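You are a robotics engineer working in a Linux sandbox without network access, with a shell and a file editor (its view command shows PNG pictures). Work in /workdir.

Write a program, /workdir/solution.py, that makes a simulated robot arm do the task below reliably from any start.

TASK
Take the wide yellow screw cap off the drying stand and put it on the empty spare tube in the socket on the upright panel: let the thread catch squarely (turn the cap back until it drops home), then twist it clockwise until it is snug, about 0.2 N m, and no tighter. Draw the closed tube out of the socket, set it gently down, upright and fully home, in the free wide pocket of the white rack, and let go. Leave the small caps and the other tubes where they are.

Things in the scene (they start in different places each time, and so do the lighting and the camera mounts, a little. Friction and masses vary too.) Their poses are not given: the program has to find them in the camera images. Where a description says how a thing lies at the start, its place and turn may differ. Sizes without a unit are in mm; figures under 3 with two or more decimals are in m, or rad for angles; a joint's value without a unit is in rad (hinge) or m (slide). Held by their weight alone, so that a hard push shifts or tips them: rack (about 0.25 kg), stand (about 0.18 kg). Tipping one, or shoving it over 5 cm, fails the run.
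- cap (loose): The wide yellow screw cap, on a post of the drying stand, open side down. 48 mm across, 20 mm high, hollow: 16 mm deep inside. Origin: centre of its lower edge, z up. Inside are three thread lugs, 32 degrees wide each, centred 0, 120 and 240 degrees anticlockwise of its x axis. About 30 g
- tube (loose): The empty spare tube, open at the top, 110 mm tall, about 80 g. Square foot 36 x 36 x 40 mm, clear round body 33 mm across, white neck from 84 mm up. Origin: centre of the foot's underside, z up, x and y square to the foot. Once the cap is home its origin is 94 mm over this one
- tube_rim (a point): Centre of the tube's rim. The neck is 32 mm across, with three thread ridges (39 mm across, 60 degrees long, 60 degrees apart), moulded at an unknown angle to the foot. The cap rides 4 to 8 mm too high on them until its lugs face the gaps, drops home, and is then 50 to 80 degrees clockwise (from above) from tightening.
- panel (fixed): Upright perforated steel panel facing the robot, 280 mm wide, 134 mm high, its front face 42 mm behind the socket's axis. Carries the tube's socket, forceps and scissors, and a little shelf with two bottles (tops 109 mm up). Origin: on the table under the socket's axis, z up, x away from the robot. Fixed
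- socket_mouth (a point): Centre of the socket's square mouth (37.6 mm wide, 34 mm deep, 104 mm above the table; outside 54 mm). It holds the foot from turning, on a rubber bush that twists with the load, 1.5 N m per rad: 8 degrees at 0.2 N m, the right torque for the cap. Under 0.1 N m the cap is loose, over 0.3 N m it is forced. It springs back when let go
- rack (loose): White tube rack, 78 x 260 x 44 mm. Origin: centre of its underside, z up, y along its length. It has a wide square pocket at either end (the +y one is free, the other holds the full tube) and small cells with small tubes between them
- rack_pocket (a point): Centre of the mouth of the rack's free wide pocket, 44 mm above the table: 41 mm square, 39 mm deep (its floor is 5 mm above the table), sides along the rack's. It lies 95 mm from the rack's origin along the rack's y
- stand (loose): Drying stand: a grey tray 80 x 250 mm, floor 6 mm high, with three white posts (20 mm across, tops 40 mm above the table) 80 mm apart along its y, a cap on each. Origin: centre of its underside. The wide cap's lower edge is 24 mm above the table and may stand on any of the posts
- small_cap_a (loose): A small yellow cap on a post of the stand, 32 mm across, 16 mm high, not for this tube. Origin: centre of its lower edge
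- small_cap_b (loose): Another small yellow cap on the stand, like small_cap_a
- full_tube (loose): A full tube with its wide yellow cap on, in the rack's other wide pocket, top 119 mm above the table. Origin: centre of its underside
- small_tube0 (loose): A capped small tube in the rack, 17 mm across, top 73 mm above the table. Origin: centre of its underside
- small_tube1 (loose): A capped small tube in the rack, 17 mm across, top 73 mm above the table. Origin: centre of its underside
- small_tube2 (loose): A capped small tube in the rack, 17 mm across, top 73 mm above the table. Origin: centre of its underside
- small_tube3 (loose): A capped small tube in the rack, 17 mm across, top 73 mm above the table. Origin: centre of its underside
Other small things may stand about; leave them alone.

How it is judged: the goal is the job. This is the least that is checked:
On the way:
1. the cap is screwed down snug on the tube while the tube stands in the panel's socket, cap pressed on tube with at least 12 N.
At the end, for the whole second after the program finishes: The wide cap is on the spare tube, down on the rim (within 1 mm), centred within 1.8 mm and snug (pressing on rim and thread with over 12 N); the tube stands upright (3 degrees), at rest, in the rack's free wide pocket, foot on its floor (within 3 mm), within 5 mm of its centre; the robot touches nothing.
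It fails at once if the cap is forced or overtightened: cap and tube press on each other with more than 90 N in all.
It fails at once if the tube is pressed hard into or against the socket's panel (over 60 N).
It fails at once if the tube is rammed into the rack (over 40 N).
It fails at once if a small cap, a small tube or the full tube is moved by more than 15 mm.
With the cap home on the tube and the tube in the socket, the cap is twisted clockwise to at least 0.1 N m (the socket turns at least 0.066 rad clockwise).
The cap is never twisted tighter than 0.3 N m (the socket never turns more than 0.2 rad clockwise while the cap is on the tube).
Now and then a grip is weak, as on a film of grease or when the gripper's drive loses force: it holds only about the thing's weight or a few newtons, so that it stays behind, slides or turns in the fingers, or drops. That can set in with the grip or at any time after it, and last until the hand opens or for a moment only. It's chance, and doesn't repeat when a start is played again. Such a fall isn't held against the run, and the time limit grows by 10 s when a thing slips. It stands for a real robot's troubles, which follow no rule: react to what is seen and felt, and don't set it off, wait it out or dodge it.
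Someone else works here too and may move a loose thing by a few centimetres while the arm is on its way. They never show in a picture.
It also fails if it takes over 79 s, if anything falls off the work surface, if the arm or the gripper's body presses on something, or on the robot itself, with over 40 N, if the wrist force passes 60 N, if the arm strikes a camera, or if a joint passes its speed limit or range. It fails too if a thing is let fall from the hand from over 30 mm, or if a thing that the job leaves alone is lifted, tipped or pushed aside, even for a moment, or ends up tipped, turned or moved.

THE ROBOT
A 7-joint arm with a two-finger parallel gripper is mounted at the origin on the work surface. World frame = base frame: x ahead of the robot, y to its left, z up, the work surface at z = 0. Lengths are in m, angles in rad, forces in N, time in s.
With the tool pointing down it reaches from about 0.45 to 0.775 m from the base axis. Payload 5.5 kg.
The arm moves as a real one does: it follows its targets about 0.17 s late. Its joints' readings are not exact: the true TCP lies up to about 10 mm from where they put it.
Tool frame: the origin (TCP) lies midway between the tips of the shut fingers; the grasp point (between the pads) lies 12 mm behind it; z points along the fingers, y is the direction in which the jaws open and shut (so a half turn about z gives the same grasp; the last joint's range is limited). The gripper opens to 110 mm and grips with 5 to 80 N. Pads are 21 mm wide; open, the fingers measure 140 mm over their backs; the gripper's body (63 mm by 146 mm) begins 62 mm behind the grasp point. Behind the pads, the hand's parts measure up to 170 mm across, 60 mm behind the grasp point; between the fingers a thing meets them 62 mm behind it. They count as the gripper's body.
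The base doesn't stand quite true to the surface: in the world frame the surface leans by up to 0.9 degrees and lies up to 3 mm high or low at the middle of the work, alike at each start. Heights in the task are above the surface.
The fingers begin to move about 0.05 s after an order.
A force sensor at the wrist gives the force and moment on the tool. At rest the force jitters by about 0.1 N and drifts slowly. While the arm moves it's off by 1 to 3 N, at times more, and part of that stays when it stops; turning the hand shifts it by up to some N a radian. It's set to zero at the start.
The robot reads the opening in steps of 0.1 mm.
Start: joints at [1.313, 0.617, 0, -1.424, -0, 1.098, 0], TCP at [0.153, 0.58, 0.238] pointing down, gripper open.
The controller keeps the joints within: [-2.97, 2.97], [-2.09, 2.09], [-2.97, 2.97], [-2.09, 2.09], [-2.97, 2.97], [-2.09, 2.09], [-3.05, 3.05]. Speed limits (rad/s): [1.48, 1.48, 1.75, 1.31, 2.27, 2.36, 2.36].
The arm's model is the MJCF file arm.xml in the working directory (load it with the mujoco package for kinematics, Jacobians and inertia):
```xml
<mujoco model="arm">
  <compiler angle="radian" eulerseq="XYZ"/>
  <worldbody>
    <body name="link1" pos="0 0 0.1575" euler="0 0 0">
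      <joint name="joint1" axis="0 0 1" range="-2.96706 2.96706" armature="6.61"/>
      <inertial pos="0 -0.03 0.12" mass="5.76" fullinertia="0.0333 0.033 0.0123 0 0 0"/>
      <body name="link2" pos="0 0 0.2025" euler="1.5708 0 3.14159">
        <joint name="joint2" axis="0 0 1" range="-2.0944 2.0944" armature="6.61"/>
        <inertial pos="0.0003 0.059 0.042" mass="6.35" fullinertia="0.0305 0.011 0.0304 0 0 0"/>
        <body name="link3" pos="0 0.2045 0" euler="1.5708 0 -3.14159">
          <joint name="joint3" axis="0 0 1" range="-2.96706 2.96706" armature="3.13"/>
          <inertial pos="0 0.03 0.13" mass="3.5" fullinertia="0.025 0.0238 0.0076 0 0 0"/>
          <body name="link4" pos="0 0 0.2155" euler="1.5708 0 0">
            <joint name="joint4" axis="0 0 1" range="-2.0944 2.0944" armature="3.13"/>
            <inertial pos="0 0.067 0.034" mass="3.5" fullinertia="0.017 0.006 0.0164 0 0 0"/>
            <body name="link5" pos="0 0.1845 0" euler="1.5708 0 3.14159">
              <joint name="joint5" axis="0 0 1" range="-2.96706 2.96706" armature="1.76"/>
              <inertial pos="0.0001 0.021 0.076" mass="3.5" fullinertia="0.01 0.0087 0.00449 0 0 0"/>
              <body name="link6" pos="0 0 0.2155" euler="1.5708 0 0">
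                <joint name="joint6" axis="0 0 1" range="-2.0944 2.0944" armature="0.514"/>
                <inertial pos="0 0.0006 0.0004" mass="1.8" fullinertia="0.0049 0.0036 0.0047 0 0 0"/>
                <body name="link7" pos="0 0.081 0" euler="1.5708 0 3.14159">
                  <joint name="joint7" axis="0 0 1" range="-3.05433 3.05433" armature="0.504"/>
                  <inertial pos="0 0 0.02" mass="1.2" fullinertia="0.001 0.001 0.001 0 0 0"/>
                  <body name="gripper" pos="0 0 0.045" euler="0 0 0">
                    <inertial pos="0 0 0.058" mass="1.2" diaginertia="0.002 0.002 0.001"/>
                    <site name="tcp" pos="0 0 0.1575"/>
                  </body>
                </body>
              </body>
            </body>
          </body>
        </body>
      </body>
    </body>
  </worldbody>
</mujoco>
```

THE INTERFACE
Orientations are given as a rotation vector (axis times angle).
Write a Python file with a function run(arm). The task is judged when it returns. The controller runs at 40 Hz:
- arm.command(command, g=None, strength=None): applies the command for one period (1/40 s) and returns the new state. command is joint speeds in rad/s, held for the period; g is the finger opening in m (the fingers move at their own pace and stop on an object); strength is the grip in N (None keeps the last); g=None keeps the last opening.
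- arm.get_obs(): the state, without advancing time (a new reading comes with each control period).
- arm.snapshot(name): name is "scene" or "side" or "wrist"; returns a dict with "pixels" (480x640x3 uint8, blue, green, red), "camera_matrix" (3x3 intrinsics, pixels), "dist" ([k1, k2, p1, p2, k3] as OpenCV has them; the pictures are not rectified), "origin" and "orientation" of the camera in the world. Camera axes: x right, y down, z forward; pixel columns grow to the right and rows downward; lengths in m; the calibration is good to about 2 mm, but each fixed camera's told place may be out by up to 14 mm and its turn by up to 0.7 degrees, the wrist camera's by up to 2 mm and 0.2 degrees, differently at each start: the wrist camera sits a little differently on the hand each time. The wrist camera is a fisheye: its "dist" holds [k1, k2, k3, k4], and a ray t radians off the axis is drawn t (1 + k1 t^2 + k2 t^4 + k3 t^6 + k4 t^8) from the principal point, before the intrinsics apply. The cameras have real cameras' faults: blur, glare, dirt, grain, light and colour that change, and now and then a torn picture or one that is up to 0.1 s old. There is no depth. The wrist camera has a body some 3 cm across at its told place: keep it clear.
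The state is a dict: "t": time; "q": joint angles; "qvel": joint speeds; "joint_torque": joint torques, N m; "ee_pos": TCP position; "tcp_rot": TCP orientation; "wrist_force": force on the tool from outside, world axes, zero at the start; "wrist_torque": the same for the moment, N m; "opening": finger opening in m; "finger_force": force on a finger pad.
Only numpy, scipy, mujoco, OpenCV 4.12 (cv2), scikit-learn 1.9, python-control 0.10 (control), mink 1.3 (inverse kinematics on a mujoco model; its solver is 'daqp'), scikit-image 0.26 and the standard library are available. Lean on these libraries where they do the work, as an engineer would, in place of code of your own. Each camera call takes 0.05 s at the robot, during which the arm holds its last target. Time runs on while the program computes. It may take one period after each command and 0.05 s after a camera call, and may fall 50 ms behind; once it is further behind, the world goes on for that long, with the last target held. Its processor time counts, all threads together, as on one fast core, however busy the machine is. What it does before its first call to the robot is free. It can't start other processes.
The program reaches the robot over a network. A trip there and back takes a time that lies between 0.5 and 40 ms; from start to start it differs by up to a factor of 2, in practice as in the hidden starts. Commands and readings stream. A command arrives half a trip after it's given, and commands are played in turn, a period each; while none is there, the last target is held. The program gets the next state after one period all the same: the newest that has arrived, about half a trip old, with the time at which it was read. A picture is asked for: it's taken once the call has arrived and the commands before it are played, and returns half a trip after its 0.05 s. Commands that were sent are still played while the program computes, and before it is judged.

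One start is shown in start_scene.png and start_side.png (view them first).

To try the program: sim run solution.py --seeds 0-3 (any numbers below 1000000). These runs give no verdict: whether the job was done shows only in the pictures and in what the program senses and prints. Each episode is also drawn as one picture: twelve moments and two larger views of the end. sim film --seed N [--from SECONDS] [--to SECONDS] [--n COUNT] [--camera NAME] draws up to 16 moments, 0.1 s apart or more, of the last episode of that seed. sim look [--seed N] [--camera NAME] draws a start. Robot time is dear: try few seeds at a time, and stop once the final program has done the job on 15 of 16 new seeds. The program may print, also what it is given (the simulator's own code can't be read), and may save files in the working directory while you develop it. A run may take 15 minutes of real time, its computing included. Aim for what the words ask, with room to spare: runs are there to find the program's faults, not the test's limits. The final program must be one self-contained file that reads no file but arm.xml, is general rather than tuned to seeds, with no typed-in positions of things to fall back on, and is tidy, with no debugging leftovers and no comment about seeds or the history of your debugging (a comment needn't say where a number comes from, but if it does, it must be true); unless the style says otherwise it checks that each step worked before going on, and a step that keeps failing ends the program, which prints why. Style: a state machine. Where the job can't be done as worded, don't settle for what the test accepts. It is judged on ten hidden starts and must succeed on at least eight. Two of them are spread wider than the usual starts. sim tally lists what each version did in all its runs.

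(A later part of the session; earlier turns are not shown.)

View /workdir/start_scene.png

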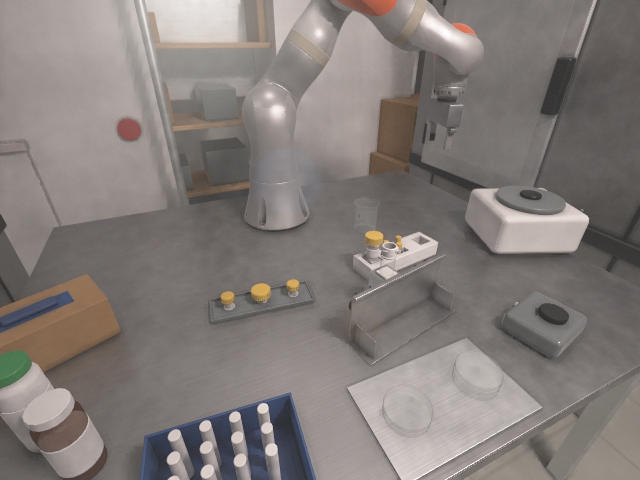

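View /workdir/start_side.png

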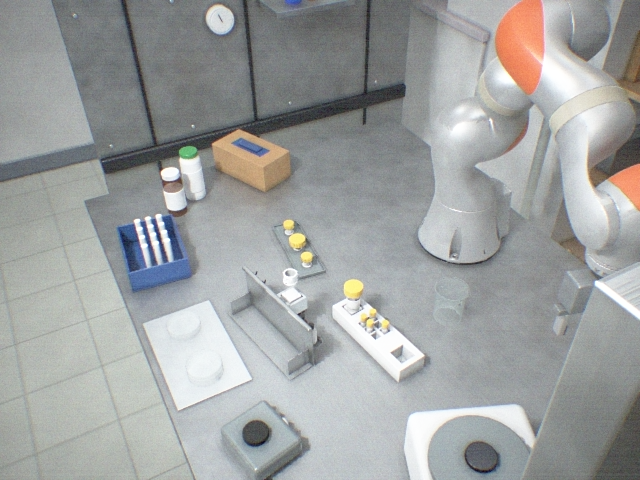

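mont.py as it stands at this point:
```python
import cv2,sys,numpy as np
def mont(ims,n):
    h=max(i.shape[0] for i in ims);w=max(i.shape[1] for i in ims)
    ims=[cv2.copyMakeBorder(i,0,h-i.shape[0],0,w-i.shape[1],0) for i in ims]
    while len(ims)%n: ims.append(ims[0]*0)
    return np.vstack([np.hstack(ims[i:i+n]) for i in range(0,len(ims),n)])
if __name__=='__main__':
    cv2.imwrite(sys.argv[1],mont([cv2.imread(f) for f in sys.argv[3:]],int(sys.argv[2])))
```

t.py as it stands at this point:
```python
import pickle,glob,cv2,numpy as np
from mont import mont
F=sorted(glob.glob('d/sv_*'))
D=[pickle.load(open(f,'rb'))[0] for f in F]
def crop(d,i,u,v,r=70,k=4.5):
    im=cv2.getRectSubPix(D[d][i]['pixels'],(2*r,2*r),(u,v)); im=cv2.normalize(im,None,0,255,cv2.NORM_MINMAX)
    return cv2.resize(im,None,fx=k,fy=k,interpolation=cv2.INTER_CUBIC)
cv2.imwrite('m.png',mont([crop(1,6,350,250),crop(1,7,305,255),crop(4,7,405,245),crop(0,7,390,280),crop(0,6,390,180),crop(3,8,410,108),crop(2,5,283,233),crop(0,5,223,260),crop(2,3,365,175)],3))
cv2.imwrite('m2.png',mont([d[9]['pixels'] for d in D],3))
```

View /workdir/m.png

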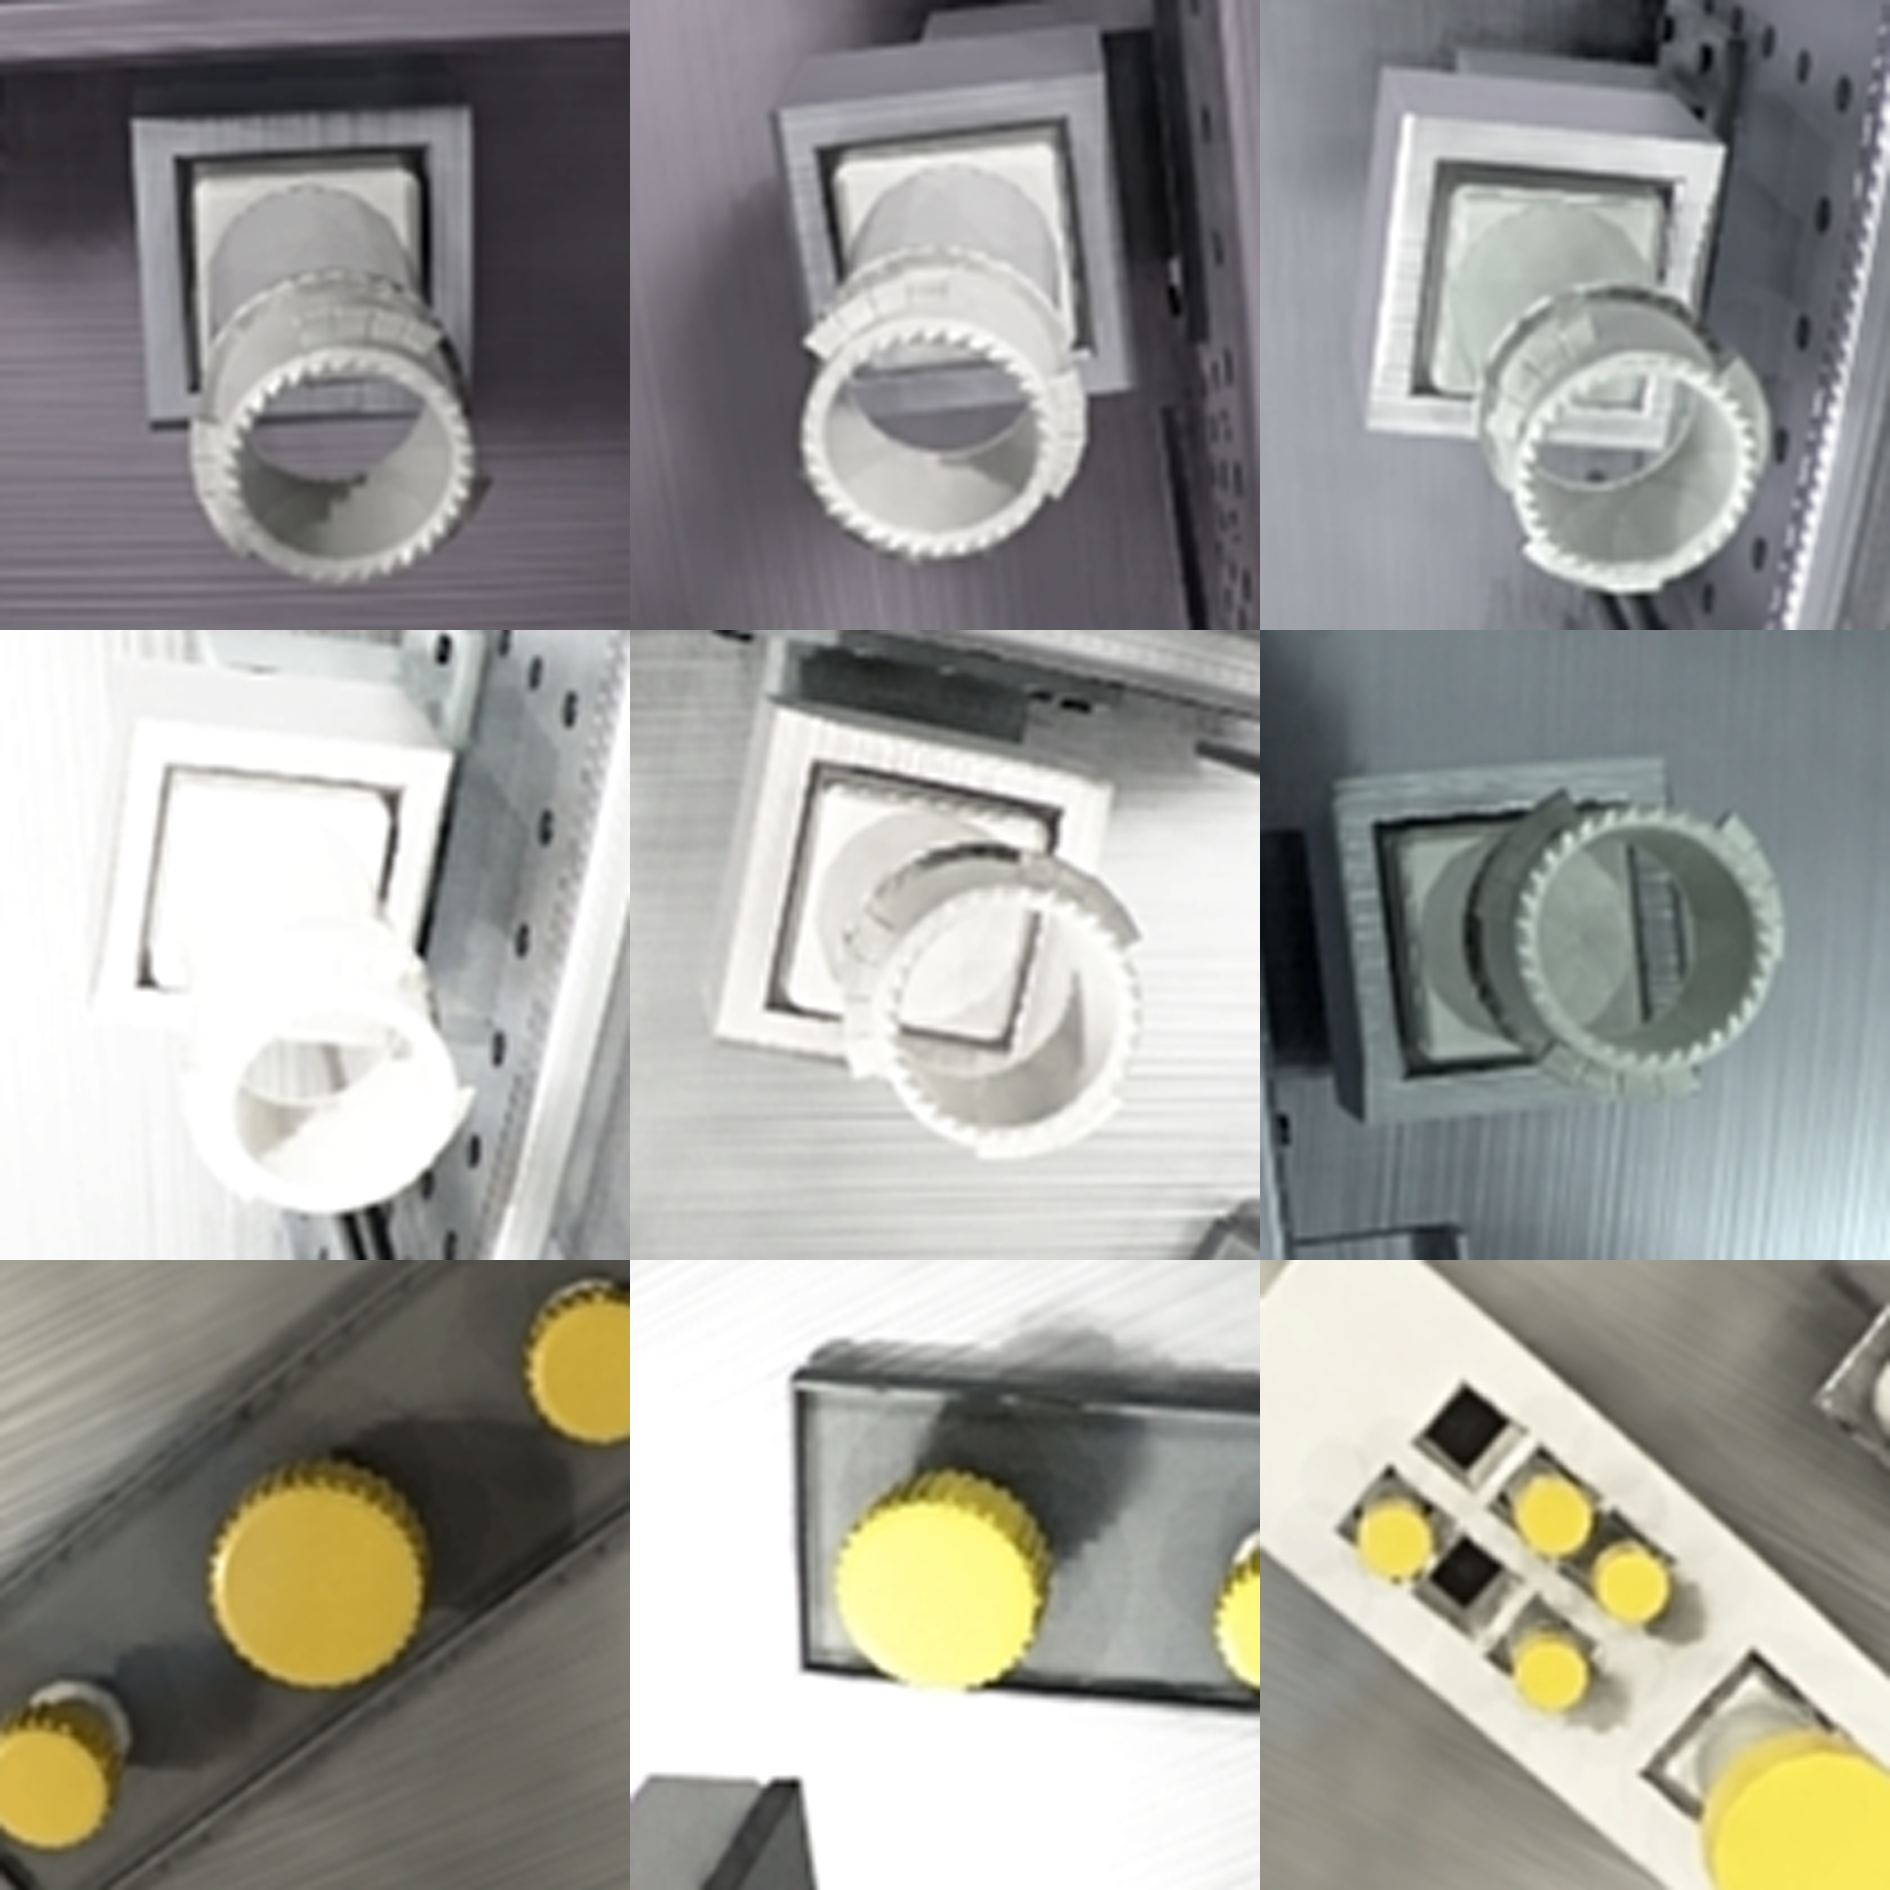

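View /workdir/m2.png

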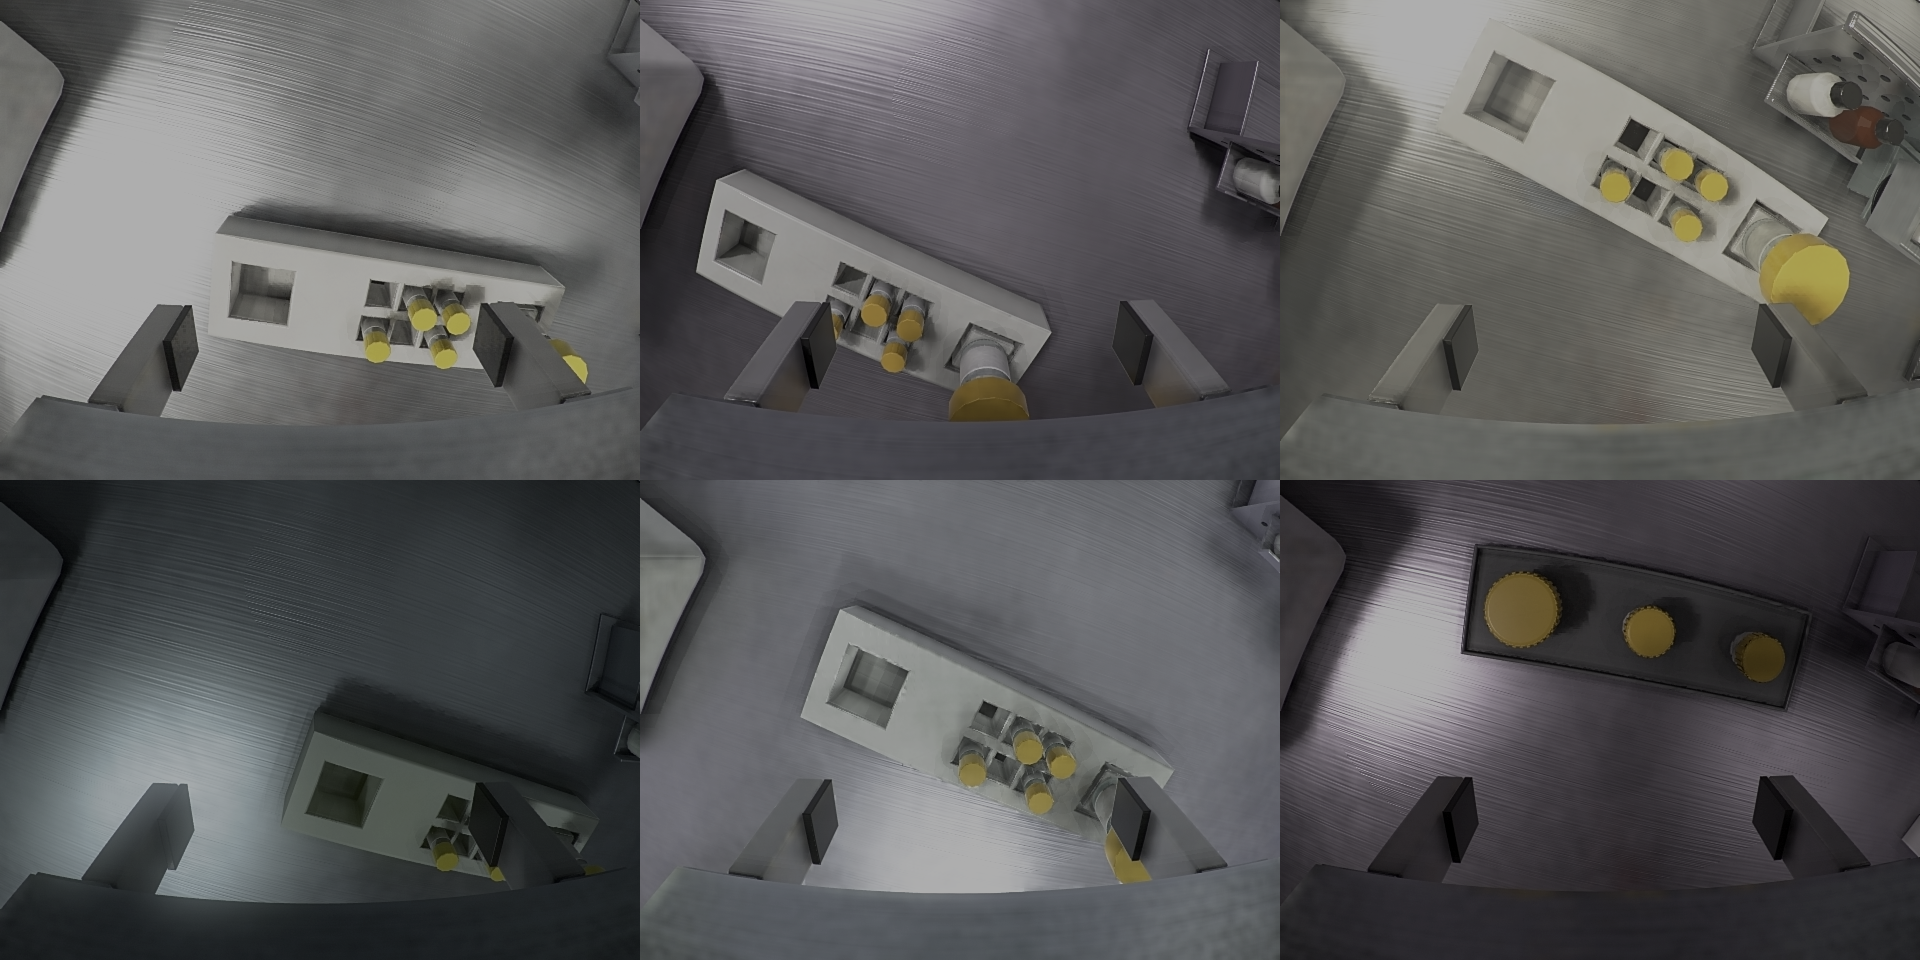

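```bash
cd /workdir; cat > vis.py <<'E'
import cv2
import numpy as np
from scipy.optimize import least_squares
from scipy.spatial.transform import Rotation as Rot
MM = 1e-3
def rot_z(a):
    c, s = np.cos(a), np.sin(a)
    return np.array([[c, -s, 0], [s, c, 0], [0, 0, 1.0]])

# ---------------------------------------------------------------- pictures

GREY, YELLOW = 0, 1
HAND_ROW = 385          # the gripper's body fills the wrist picture below this row


def sample(image, uv):
    """Bilinear samples of an image at pixel positions of shape (..., 2)."""
    flat = uv.reshape(len(uv), -1, 2).astype(np.float32)
    out = cv2.remap(image, flat, None, cv2.INTER_LINEAR, borderMode=cv2.BORDER_REPLICATE)
    return out.reshape(uv.shape[:-1])


def hidden(points, eye, cylinders):
    """Which points lie behind an upright cylinder (x, y, radius, bottom, top)."""
    out = np.zeros(len(points), bool)
    ray = eye - points
    for x, y, radius, bottom, top in cylinders:
        rel = points[:, :2] - (x, y)
        low = np.maximum((bottom - points[:, 2]) / ray[:, 2], 0)
        high = (top - points[:, 2]) / ray[:, 2]
        s = -np.sum(rel * ray[:, :2], 1) / (np.sum(ray[:, :2] ** 2, 1) + 1e-12)
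        near = rel + np.clip(s, low, high)[:, None] * ray[:, :2]
        out |= (high > low + 1e-4) & (np.hypot(*near.T) < radius)
    return out


class View:
    """A wrist picture, where it was taken from, and what the hand hides in it."""

    def __init__(self, shot, tcp, tool, blockers, mount):
        self.K, self.dist = np.array(shot["camera_matrix"]), np.array(shot["dist"])
        self.R = Rot.from_rotvec(shot["orientation"]).as_matrix()
        self.tcp, self.tool = tcp, tool
        self.told_eye = np.array(shot["origin"])
        self.mount = mount
        self.blockers = blockers
        self.pixels = shot["pixels"]
        blue, green, red = cv2.split(cv2.GaussianBlur(self.pixels.astype(np.float32), (0, 0), 0.7))
        grey = np.log((blue + green + red) / 3 + 12)
        warm = np.minimum(red, green)
        yellow = np.clip((warm - blue) / (warm + 10), 0, None)
        yellow *= np.clip((green / (red + 1) - 0.62) / 0.08, 0, 1)
        self.channels = grey, yellow

    @property
    def eye(self):
        return self.told_eye + self.tool @ self.mount

    def project(self, points):
        c = (points - self.eye) @ self.R
        r = np.hypot(c[..., 0], c[..., 1]) + 1e-12
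        t = np.arctan2(r, c[..., 2])
        scale = t * np.polyval([*self.dist[::-1], 1], t * t) / r
        return c[..., :2] * scale[..., None] * np.diag(self.K)[:2] + self.K[:2, 2]

    def rays(self, uv):
        xy = cv2.fisheye.undistortPoints(np.array(uv, float).reshape(-1, 1, 2), self.K, self.dist)
        rays = np.c_[xy[:, 0], np.ones(len(xy))] @ self.R.T
        return rays / np.linalg.norm(rays, axis=1, keepdims=True)

    def on_plane(self, uv, z):
        rays = self.rays(uv)
        return self.eye + rays * ((z - self.eye[2]) / rays[:, 2:])

    def sees(self, points):
        u, v = self.project(points).T
        inside = (u > 6) & (u < self.pixels.shape[1] - 7) & (v > 6) & (v < HAND_ROW)
        return inside & ~hidden(points, self.eye, self.blockers)


# ------------------------------------------------------------- edge models

class Model:
    """Short level edge pieces of a thing; sizes are given in mm.

    sign: +1 if the picture is brighter on the outer side, -1 if darker, 0 if either.
    side: +1 if it shows only when facing the camera, -1 only when facing away, 0 always.
    """

    def __init__(self):
        self.rows = np.zeros((0, 11))
        self.blockers = []

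    def _add(self, xy, z, normals, length, sign=0, side=0, channel=GREY, weight=1.0):
        rest = np.tile([0, length * MM, sign, side, channel, weight], (len(xy), 1))
        self.rows = np.r_[self.rows, np.c_[xy * MM, np.full(len(xy), z * MM), normals, rest]]
        self.points, self.normals = self.rows[:, :3], self.rows[:, 3:6]
        self.length, self.sign, self.side, self.channel, self.weight = self.rows[:, 6:].T
        return self

    def box(self, x, y, z, dx, dy, piece, **look):
        for normal, depth, width in (((1, 0), dx, dy), ((-1, 0), dx, dy), ((0, 1), dy, dx), ((0, -1), dy, dx)):
            n = max(1, round(width / piece))
            along = ((np.arange(n) + 0.5) / n - 0.5) * width * (1 - 0.4 / n)
            xy = (x, y) + np.multiply(normal, depth / 2) + np.outer(along, normal[::-1])
            self._add(xy, z, np.tile(normal, (n, 1)), width / n * 0.8, **look)
        return self

    def circle(self, x, y, z, across, n, **look):
        a = np.arange(n) * 2 * np.pi / n
        normals = np.c_[np.cos(a), np.sin(a)]
        return self._add((x, y) + normals * across / 2, z, normals, np.pi * across / n, **look)

    def blocker(self, *cylinder):
        self.blockers.append(np.multiply(cylinder, MM))
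        return self

    def visible(self, view, pose):
        eye = (view.eye - pose.p) @ pose.R
        facing = np.sum((eye - self.points) * self.normals, 1)
        return (self.side * facing >= 0) & ~hidden(self.points, eye, self.blockers) & view.sees(pose(self.points))


class Pose:
    def __init__(self, p, R):
        self.p, self.R = np.array(p, float), R

    def __call__(self, points):
        return np.asarray(points) @ self.R.T + self.p

    def __matmul__(self, other):
        return Pose(self(other.p), self.R @ other.R)

    def inv(self):
        return Pose(-self.p @ self.R, self.R.T)

    def nudged(self, d):
        """Shifted by d[:3] and turned about its origin by the rotation vector d[3:6]."""
        return Pose(self.p + d[:3], cv2.Rodrigues(np.array(d[3:6], float))[0] @ self.R)

    @property
    def yaw(self):
        return np.arctan2(-self.R[0, 1], self.R[1, 1])


def search(view, model, centre, reach, yaws, cell=2.5 * MM):
    """Best upright pose of a model within `reach` of `centre`, by matching edge directions from above."""
    n = int(reach / cell)
    layers = []
    for z, channel in set(zip(model.points[:, 2], model.channel)):
        members = np.flatnonzero((model.points[:, 2] == z) & (model.channel == channel))
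        pad = int(np.hypot(*model.points[members, :2].T).max() / cell) + 2
        axis = np.arange(-n - pad, n + pad + 1) * cell
        grid = np.stack([*np.meshgrid(axis, axis), np.full((len(axis),) * 2, z)], -1) + centre
        uv = view.project(grid)
        blur = 0.4 * cell * view.K[0, 0] / (view.eye[2] - centre[2] - z)
        top = sample(cv2.GaussianBlur(view.channels[int(channel)], (0, 0), blur), uv)
        g = (cv2.Sobel(top, cv2.CV_32F, 1, 0) + 1j * cv2.Sobel(top, cv2.CV_32F, 0, 1)) / 8
        g *= (uv[..., 0] > 0) & (uv[..., 0] < view.pixels.shape[1]) & (uv[..., 1] > 0) & (uv[..., 1] < HAND_ROW)
        g /= np.sqrt(np.abs(g) ** 2 + (0.03, 0.06)[int(channel)] ** 2)
        fields = [cv2.GaussianBlur(part.astype(np.float32), (0, 0), 0.7)
                  for part in (g.real, g.imag, (g * g).real, (g * g).imag)]
        layers.append((members, pad, fields))
    best = -np.inf, None
    for yaw in yaws:
        R = rot_z(yaw)
        cells = np.rint(model.points @ R.T / cell).astype(int)
        angles = np.arctan2(model.normals[:, 1], model.normals[:, 0]) + yaw
        score = np.zeros((2 * n + 1,) * 2, np.float32)
        for members, pad, fields in layers:
            for i in members:
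                col, row = cells[i, :2] + pad
                window = np.s_[row:row + 2 * n + 1, col:col + 2 * n + 1]
                k, a, w = (0, angles[i], model.sign[i]) if model.sign[i] else (2, 2 * angles[i], 1)
                w *= model.weight[i]
                score += cv2.addWeighted(fields[k][window], w * np.cos(a), fields[k + 1][window], w * np.sin(a), 0)
        _, value, _, (col, row) = cv2.minMaxLoc(score)
        if value > best[0]:
            best = value, Pose(centre + np.array([col - n, row - n, 0]) * cell, R)
    return best[1], best[0] / model.weight.sum()


def match_edges(view, model, pose, reach):
    """For each visible edge piece, the best picture edge within `reach` pixels across it."""
    index = np.flatnonzero(model.visible(view, pose))
    if len(index) == 0:
        return index, np.zeros((0, 2)), np.zeros((0, 2)), np.zeros(0)
    points, normals = model.points[index], model.normals[index]
    tangents = np.cross([0, 0, 1], normals) * model.length[index, None]
    along = view.project(pose(points[:, None] + np.linspace(-0.4, 0.4, 5)[:, None] * tangents[:, None]))
    normal = (along[:, -1] - along[:, 0]) @ [[0, -1], [1, 0]]
    outward = view.project(pose(points + normals * MM)) - along[:, 2]
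    normal *= (np.sign(np.sum(normal * outward, 1)) / np.linalg.norm(normal, axis=1))[:, None]
    steps = np.arange(-reach - 1, reach + 1.1, 0.5)
    uv = along[:, :, None] + steps[:, None] * normal[:, None, None]
    profile = np.where(model.channel[index, None] == GREY, *(sample(c, uv).mean(1) for c in view.channels))
    slope, steps = profile[:, 2:] - profile[:, :-2], steps[1:-1]
    sign = model.sign[index, None]
    slope = np.where(sign == 0, np.abs(slope), np.maximum(slope * sign, 0))
    before, mid, after = slope[:, :-2], slope[:, 1:-1], slope[:, 2:]
    merit = np.sqrt(mid) * ((mid >= before) & (mid > after)) * np.exp(-0.7 * (steps[1:-1] / reach) ** 2)
    k = np.arange(len(index)), merit.argmax(1)
    shift = steps[1:-1][k[1]] + 0.25 * np.clip((after[k] - before[k]) / (2 * mid[k] - before[k] - after[k] + 1e-9), -1, 1)
    strength = (merit[k] > 0) * mid[k] ** 2 / (mid[k] ** 2 + 0.025 ** 2)
    return index, along[:, 2] + shift[:, None] * normal, normal, strength


def refine(views, model, guess, spread, reaches=(6, 4, 2.5, 2), mount_spread=None):
    """Fits a model's pose to the edges in some views; returns it and the share of edges that agree.

    spread: how far the pose may plausibly be from the guess (x, y, z and three turns).
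    With mount_spread, the camera's offset on the hand, shared by the views, is fitted too.
    """
    mount = views[0].mount
    start = mount.copy()
    scale = np.r_[spread, [] if mount_spread is None else mount_spread]

    def errors(x):
        if mount_spread is not None:
            mount[:2] = start[:2] + (x * scale)[6:]
        pose = guess.nudged(x * scale)
        return np.concatenate([np.sum((view.project(pose(model.points[index])) - uv) * normal, 1)
                               for view, (index, uv, normal, _) in zip(views, matches)])

    def residuals(x):
        e = errors(x) / (0.25 * reach)
        return np.r_[np.sqrt(weights * np.log1p(e * e)) * np.sign(e), x]

    x = np.zeros(len(scale))
    for reach in reaches:
        matches = [match_edges(view, model, guess.nudged(x * scale), reach) for view in views]
        share = np.concatenate([model.weight[m[0]] for m in matches])
        if len(share) < 6:
            return guess, 0.0
        weights = share * np.concatenate([m[3] for m in matches])
        x = least_squares(residuals, x, method="lm", ftol=1e-3, xtol=1e-3, max_nfev=120).x
    agree = np.sum(weights * (np.abs(errors(x)) < 1.0)) / share.sum()
    return guess.nudged(x * scale), agree
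E
cat > dev.py <<'E'
import pickle,glob,time,cv2,numpy as np
from mont import mont
from vis import *
np.set_printoptions(precision=2,suppress=True,linewidth=170)
def mkview(s,mount):
    o=s['obs'];R=Rot.from_rotvec(o['tcp_rot']).as_matrix();p=o['ee_pos']
    bl=[(*(p+R[:,1]*k*(o['opening']/2+.008))[:2],.016,p[2]-.002,p[2]+.08) for k in(-1,1)]
    return View(s,p,R,bl,mount)
def draw(view,model,pose,r=None,k=3,c=None):
    im=cv2.resize(cv2.normalize(view.pixels,None,0,255,cv2.NORM_MINMAX),None,fx=k,fy=k,interpolation=cv2.INTER_CUBIC)
    vis=model.visible(view,pose)
    for (u,v),ok in zip(view.project(pose(model.points)),vis):
        if ok: cv2.circle(im,(int(((u+.5)*k-.5)*16),int(((v+.5)*k-.5)*16)),24,(0,0,255),-1,cv2.LINE_AA,4)
    if r:
        u,v=view.project(pose(c if c is not None else model.points.mean(0))); im=cv2.getRectSubPix(im,(int(2*r*k),int(2*r*k)),(float(np.clip(u,0,639)*k),float(np.clip(v,0,479)*k)))
    return im
def top(view,pose,z,x0,x1,y0,y1,res):
    X,Y=np.meshgrid(np.arange(x0,x1,res),np.arange(y0,y1,res),indexing='ij')
    uv=view.project(pose(np.stack([X,Y,X*0+z],-1)*1e-3)).astype(np.float32)
    return cv2.remap(view.pixels,uv,None,cv2.INTER_CUBIC)
def ps(p): return '%s tilt %s yaw %.2f'%(p.p*1e3,np.degrees(p.R[:2,2]),np.degrees(p.yaw))
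E
cat > t.py <<'E'
from dev import *
D=[pickle.load(open(f,'rb'))[0] for f in sorted(glob.glob('d/sv_*'))]
P=Model().box(0,0,-76,54,54,9).box(0,0,-76,41,41,8,sign=1).circle(0,0,0,32,20).circle(0,0,0,26,16).box(45,0,-46,10,280,20,weight=.7).blocker(0,0,20,-26,-1)
P.blockers=[]
ims=[];tops=[];tops2=[]
for d in D:
    m=np.zeros(3);V=[mkview(s,m) for s in d[2:]]
    t=time.time();p,s=search(V[2],P,np.array([.58,0,.18]),.18,np.radians(np.arange(-36,37,3)));t1=time.time()-t
    print('search',ps(p),s,t1)
    t=time.time();p,a=refine([V[2]],P,p,[.005,.005,.01,.005,.005,.05]);print(ps(p),a,time.time()-t)
    t=time.time();p,a=refine(V[4:7],P,p,[.005,.005,.01,.02,.02,.05],mount_spread=[.0015,.0015]);print(ps(p),a,time.time()-t,m*1e3)
    ims+=[draw(v,P,p,75,3,[0,0,-.04]) for v in (V[2],*V[4:7])]
    for v in V[4:7]:
        tops.append(top(v,p,-76,-40,40,-40,40,.2)); tops2.append(np.hstack([top(v,p,0,-40,40,-40,40,.2),top(v,p,-46,20,100,110,190,.2)]))
cv2.imwrite('m.png',mont(ims[:16],4))
f=lambda T:cv2.normalize(np.mean([np.log(t+10.) for t in T],0),None,0,255,cv2.NORM_MINMAX)
cv2.imwrite('m2.png',np.hstack([f(tops),f(tops2)]))
E
python t.py
```

View /workdir/m.png

View /workdir/m2.png

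```text
search [617.5  -7.5 180. ] tilt [0. 0.] yaw -9.00 0.5097798262492265 0.04636335372924805
[618.49  -8.19 186.53] tilt [0.38 0.18] yaw -10.09 0.5192565880065817 0.014365911483764648
[617.81  -8.79 186.  ] tilt [ 0.84 -0.25] yaw -10.12 0.4902738295156408 0.032309770584106445 [0.63 0.63 0.  ]
search [565.  15. 180.] tilt [0. 0.] yaw 3.00 0.49871221863397275 0.04030013084411621
[566.52  15.31 190.24] tilt [-0.37  0.06] yaw 2.51 0.6572503287527198 0.012207746505737305
[565.87  15.48 189.98] tilt [-0.54  0.07] yaw 2.87 0.5148667115313182 0.037412166595458984 [2.28 0.15 0.  ]
search [567.5 105.  180. ] tilt [0. 0.] yaw -6.00 0.4933488675863436 0.04208111763000488
[566.63 106.15 181.94] tilt [-0.59  0.16] yaw -6.08 0.7413428781072544 0.01171112060546875
[566.57 106.5  181.69] tilt [-1.08  0.19] yaw -6.65 0.5980206391834278 0.026821136474609375 [-0.17  0.91  0.  ]
search [537.5 -55.  180. ] tilt [0. 0.] yaw 12.00 0.4997115937790068 0.04114890098571777
[539.77 -54.12 184.68] tilt [ 0.8 -0. ] yaw 11.46 0.6010505629660706 0.013309001922607422
[539.5  -55.83 181.56] tilt [1.85 0.15] yaw 11.13 0.6018733378794543 0.03354334831237793 [ 0.27 -0.97  0.  ]
search [632.5  12.5 180. ] tilt [0. 0.] yaw -9.00 0.47241448883963105 0.040699005126953125
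[633.39  11.46 185.14] tilt [0.02 0.11] yaw -8.37 0.6074167961920113 0.010788679122924805
[631.51  11.29 183.95] tilt [0.39 0.15] yaw -8.48 0.631977947756466 0.03713107109069824 [2.05 0.37 0.  ]
search [555.   5. 180.] tilt [0. 0.] yaw -3.00 0.42284838988049195 0.04262590408325195
[555.95   6.14 182.68] tilt [ 0.61 -0.21] yaw -3.86 0.6043972565989686 0.014417171478271484
[553.31   6.76 180.94] tilt [ 1.25 -0.11] yaw -4.38 0.575494035641095 0.048383474349975586 [2.51 0.46 0.  ]
[ WARN:0@2.102] global loadsave.cpp:1063 imwrite_ Unsupported depth image for selected encoder is fallbacked to CV_8U.
```

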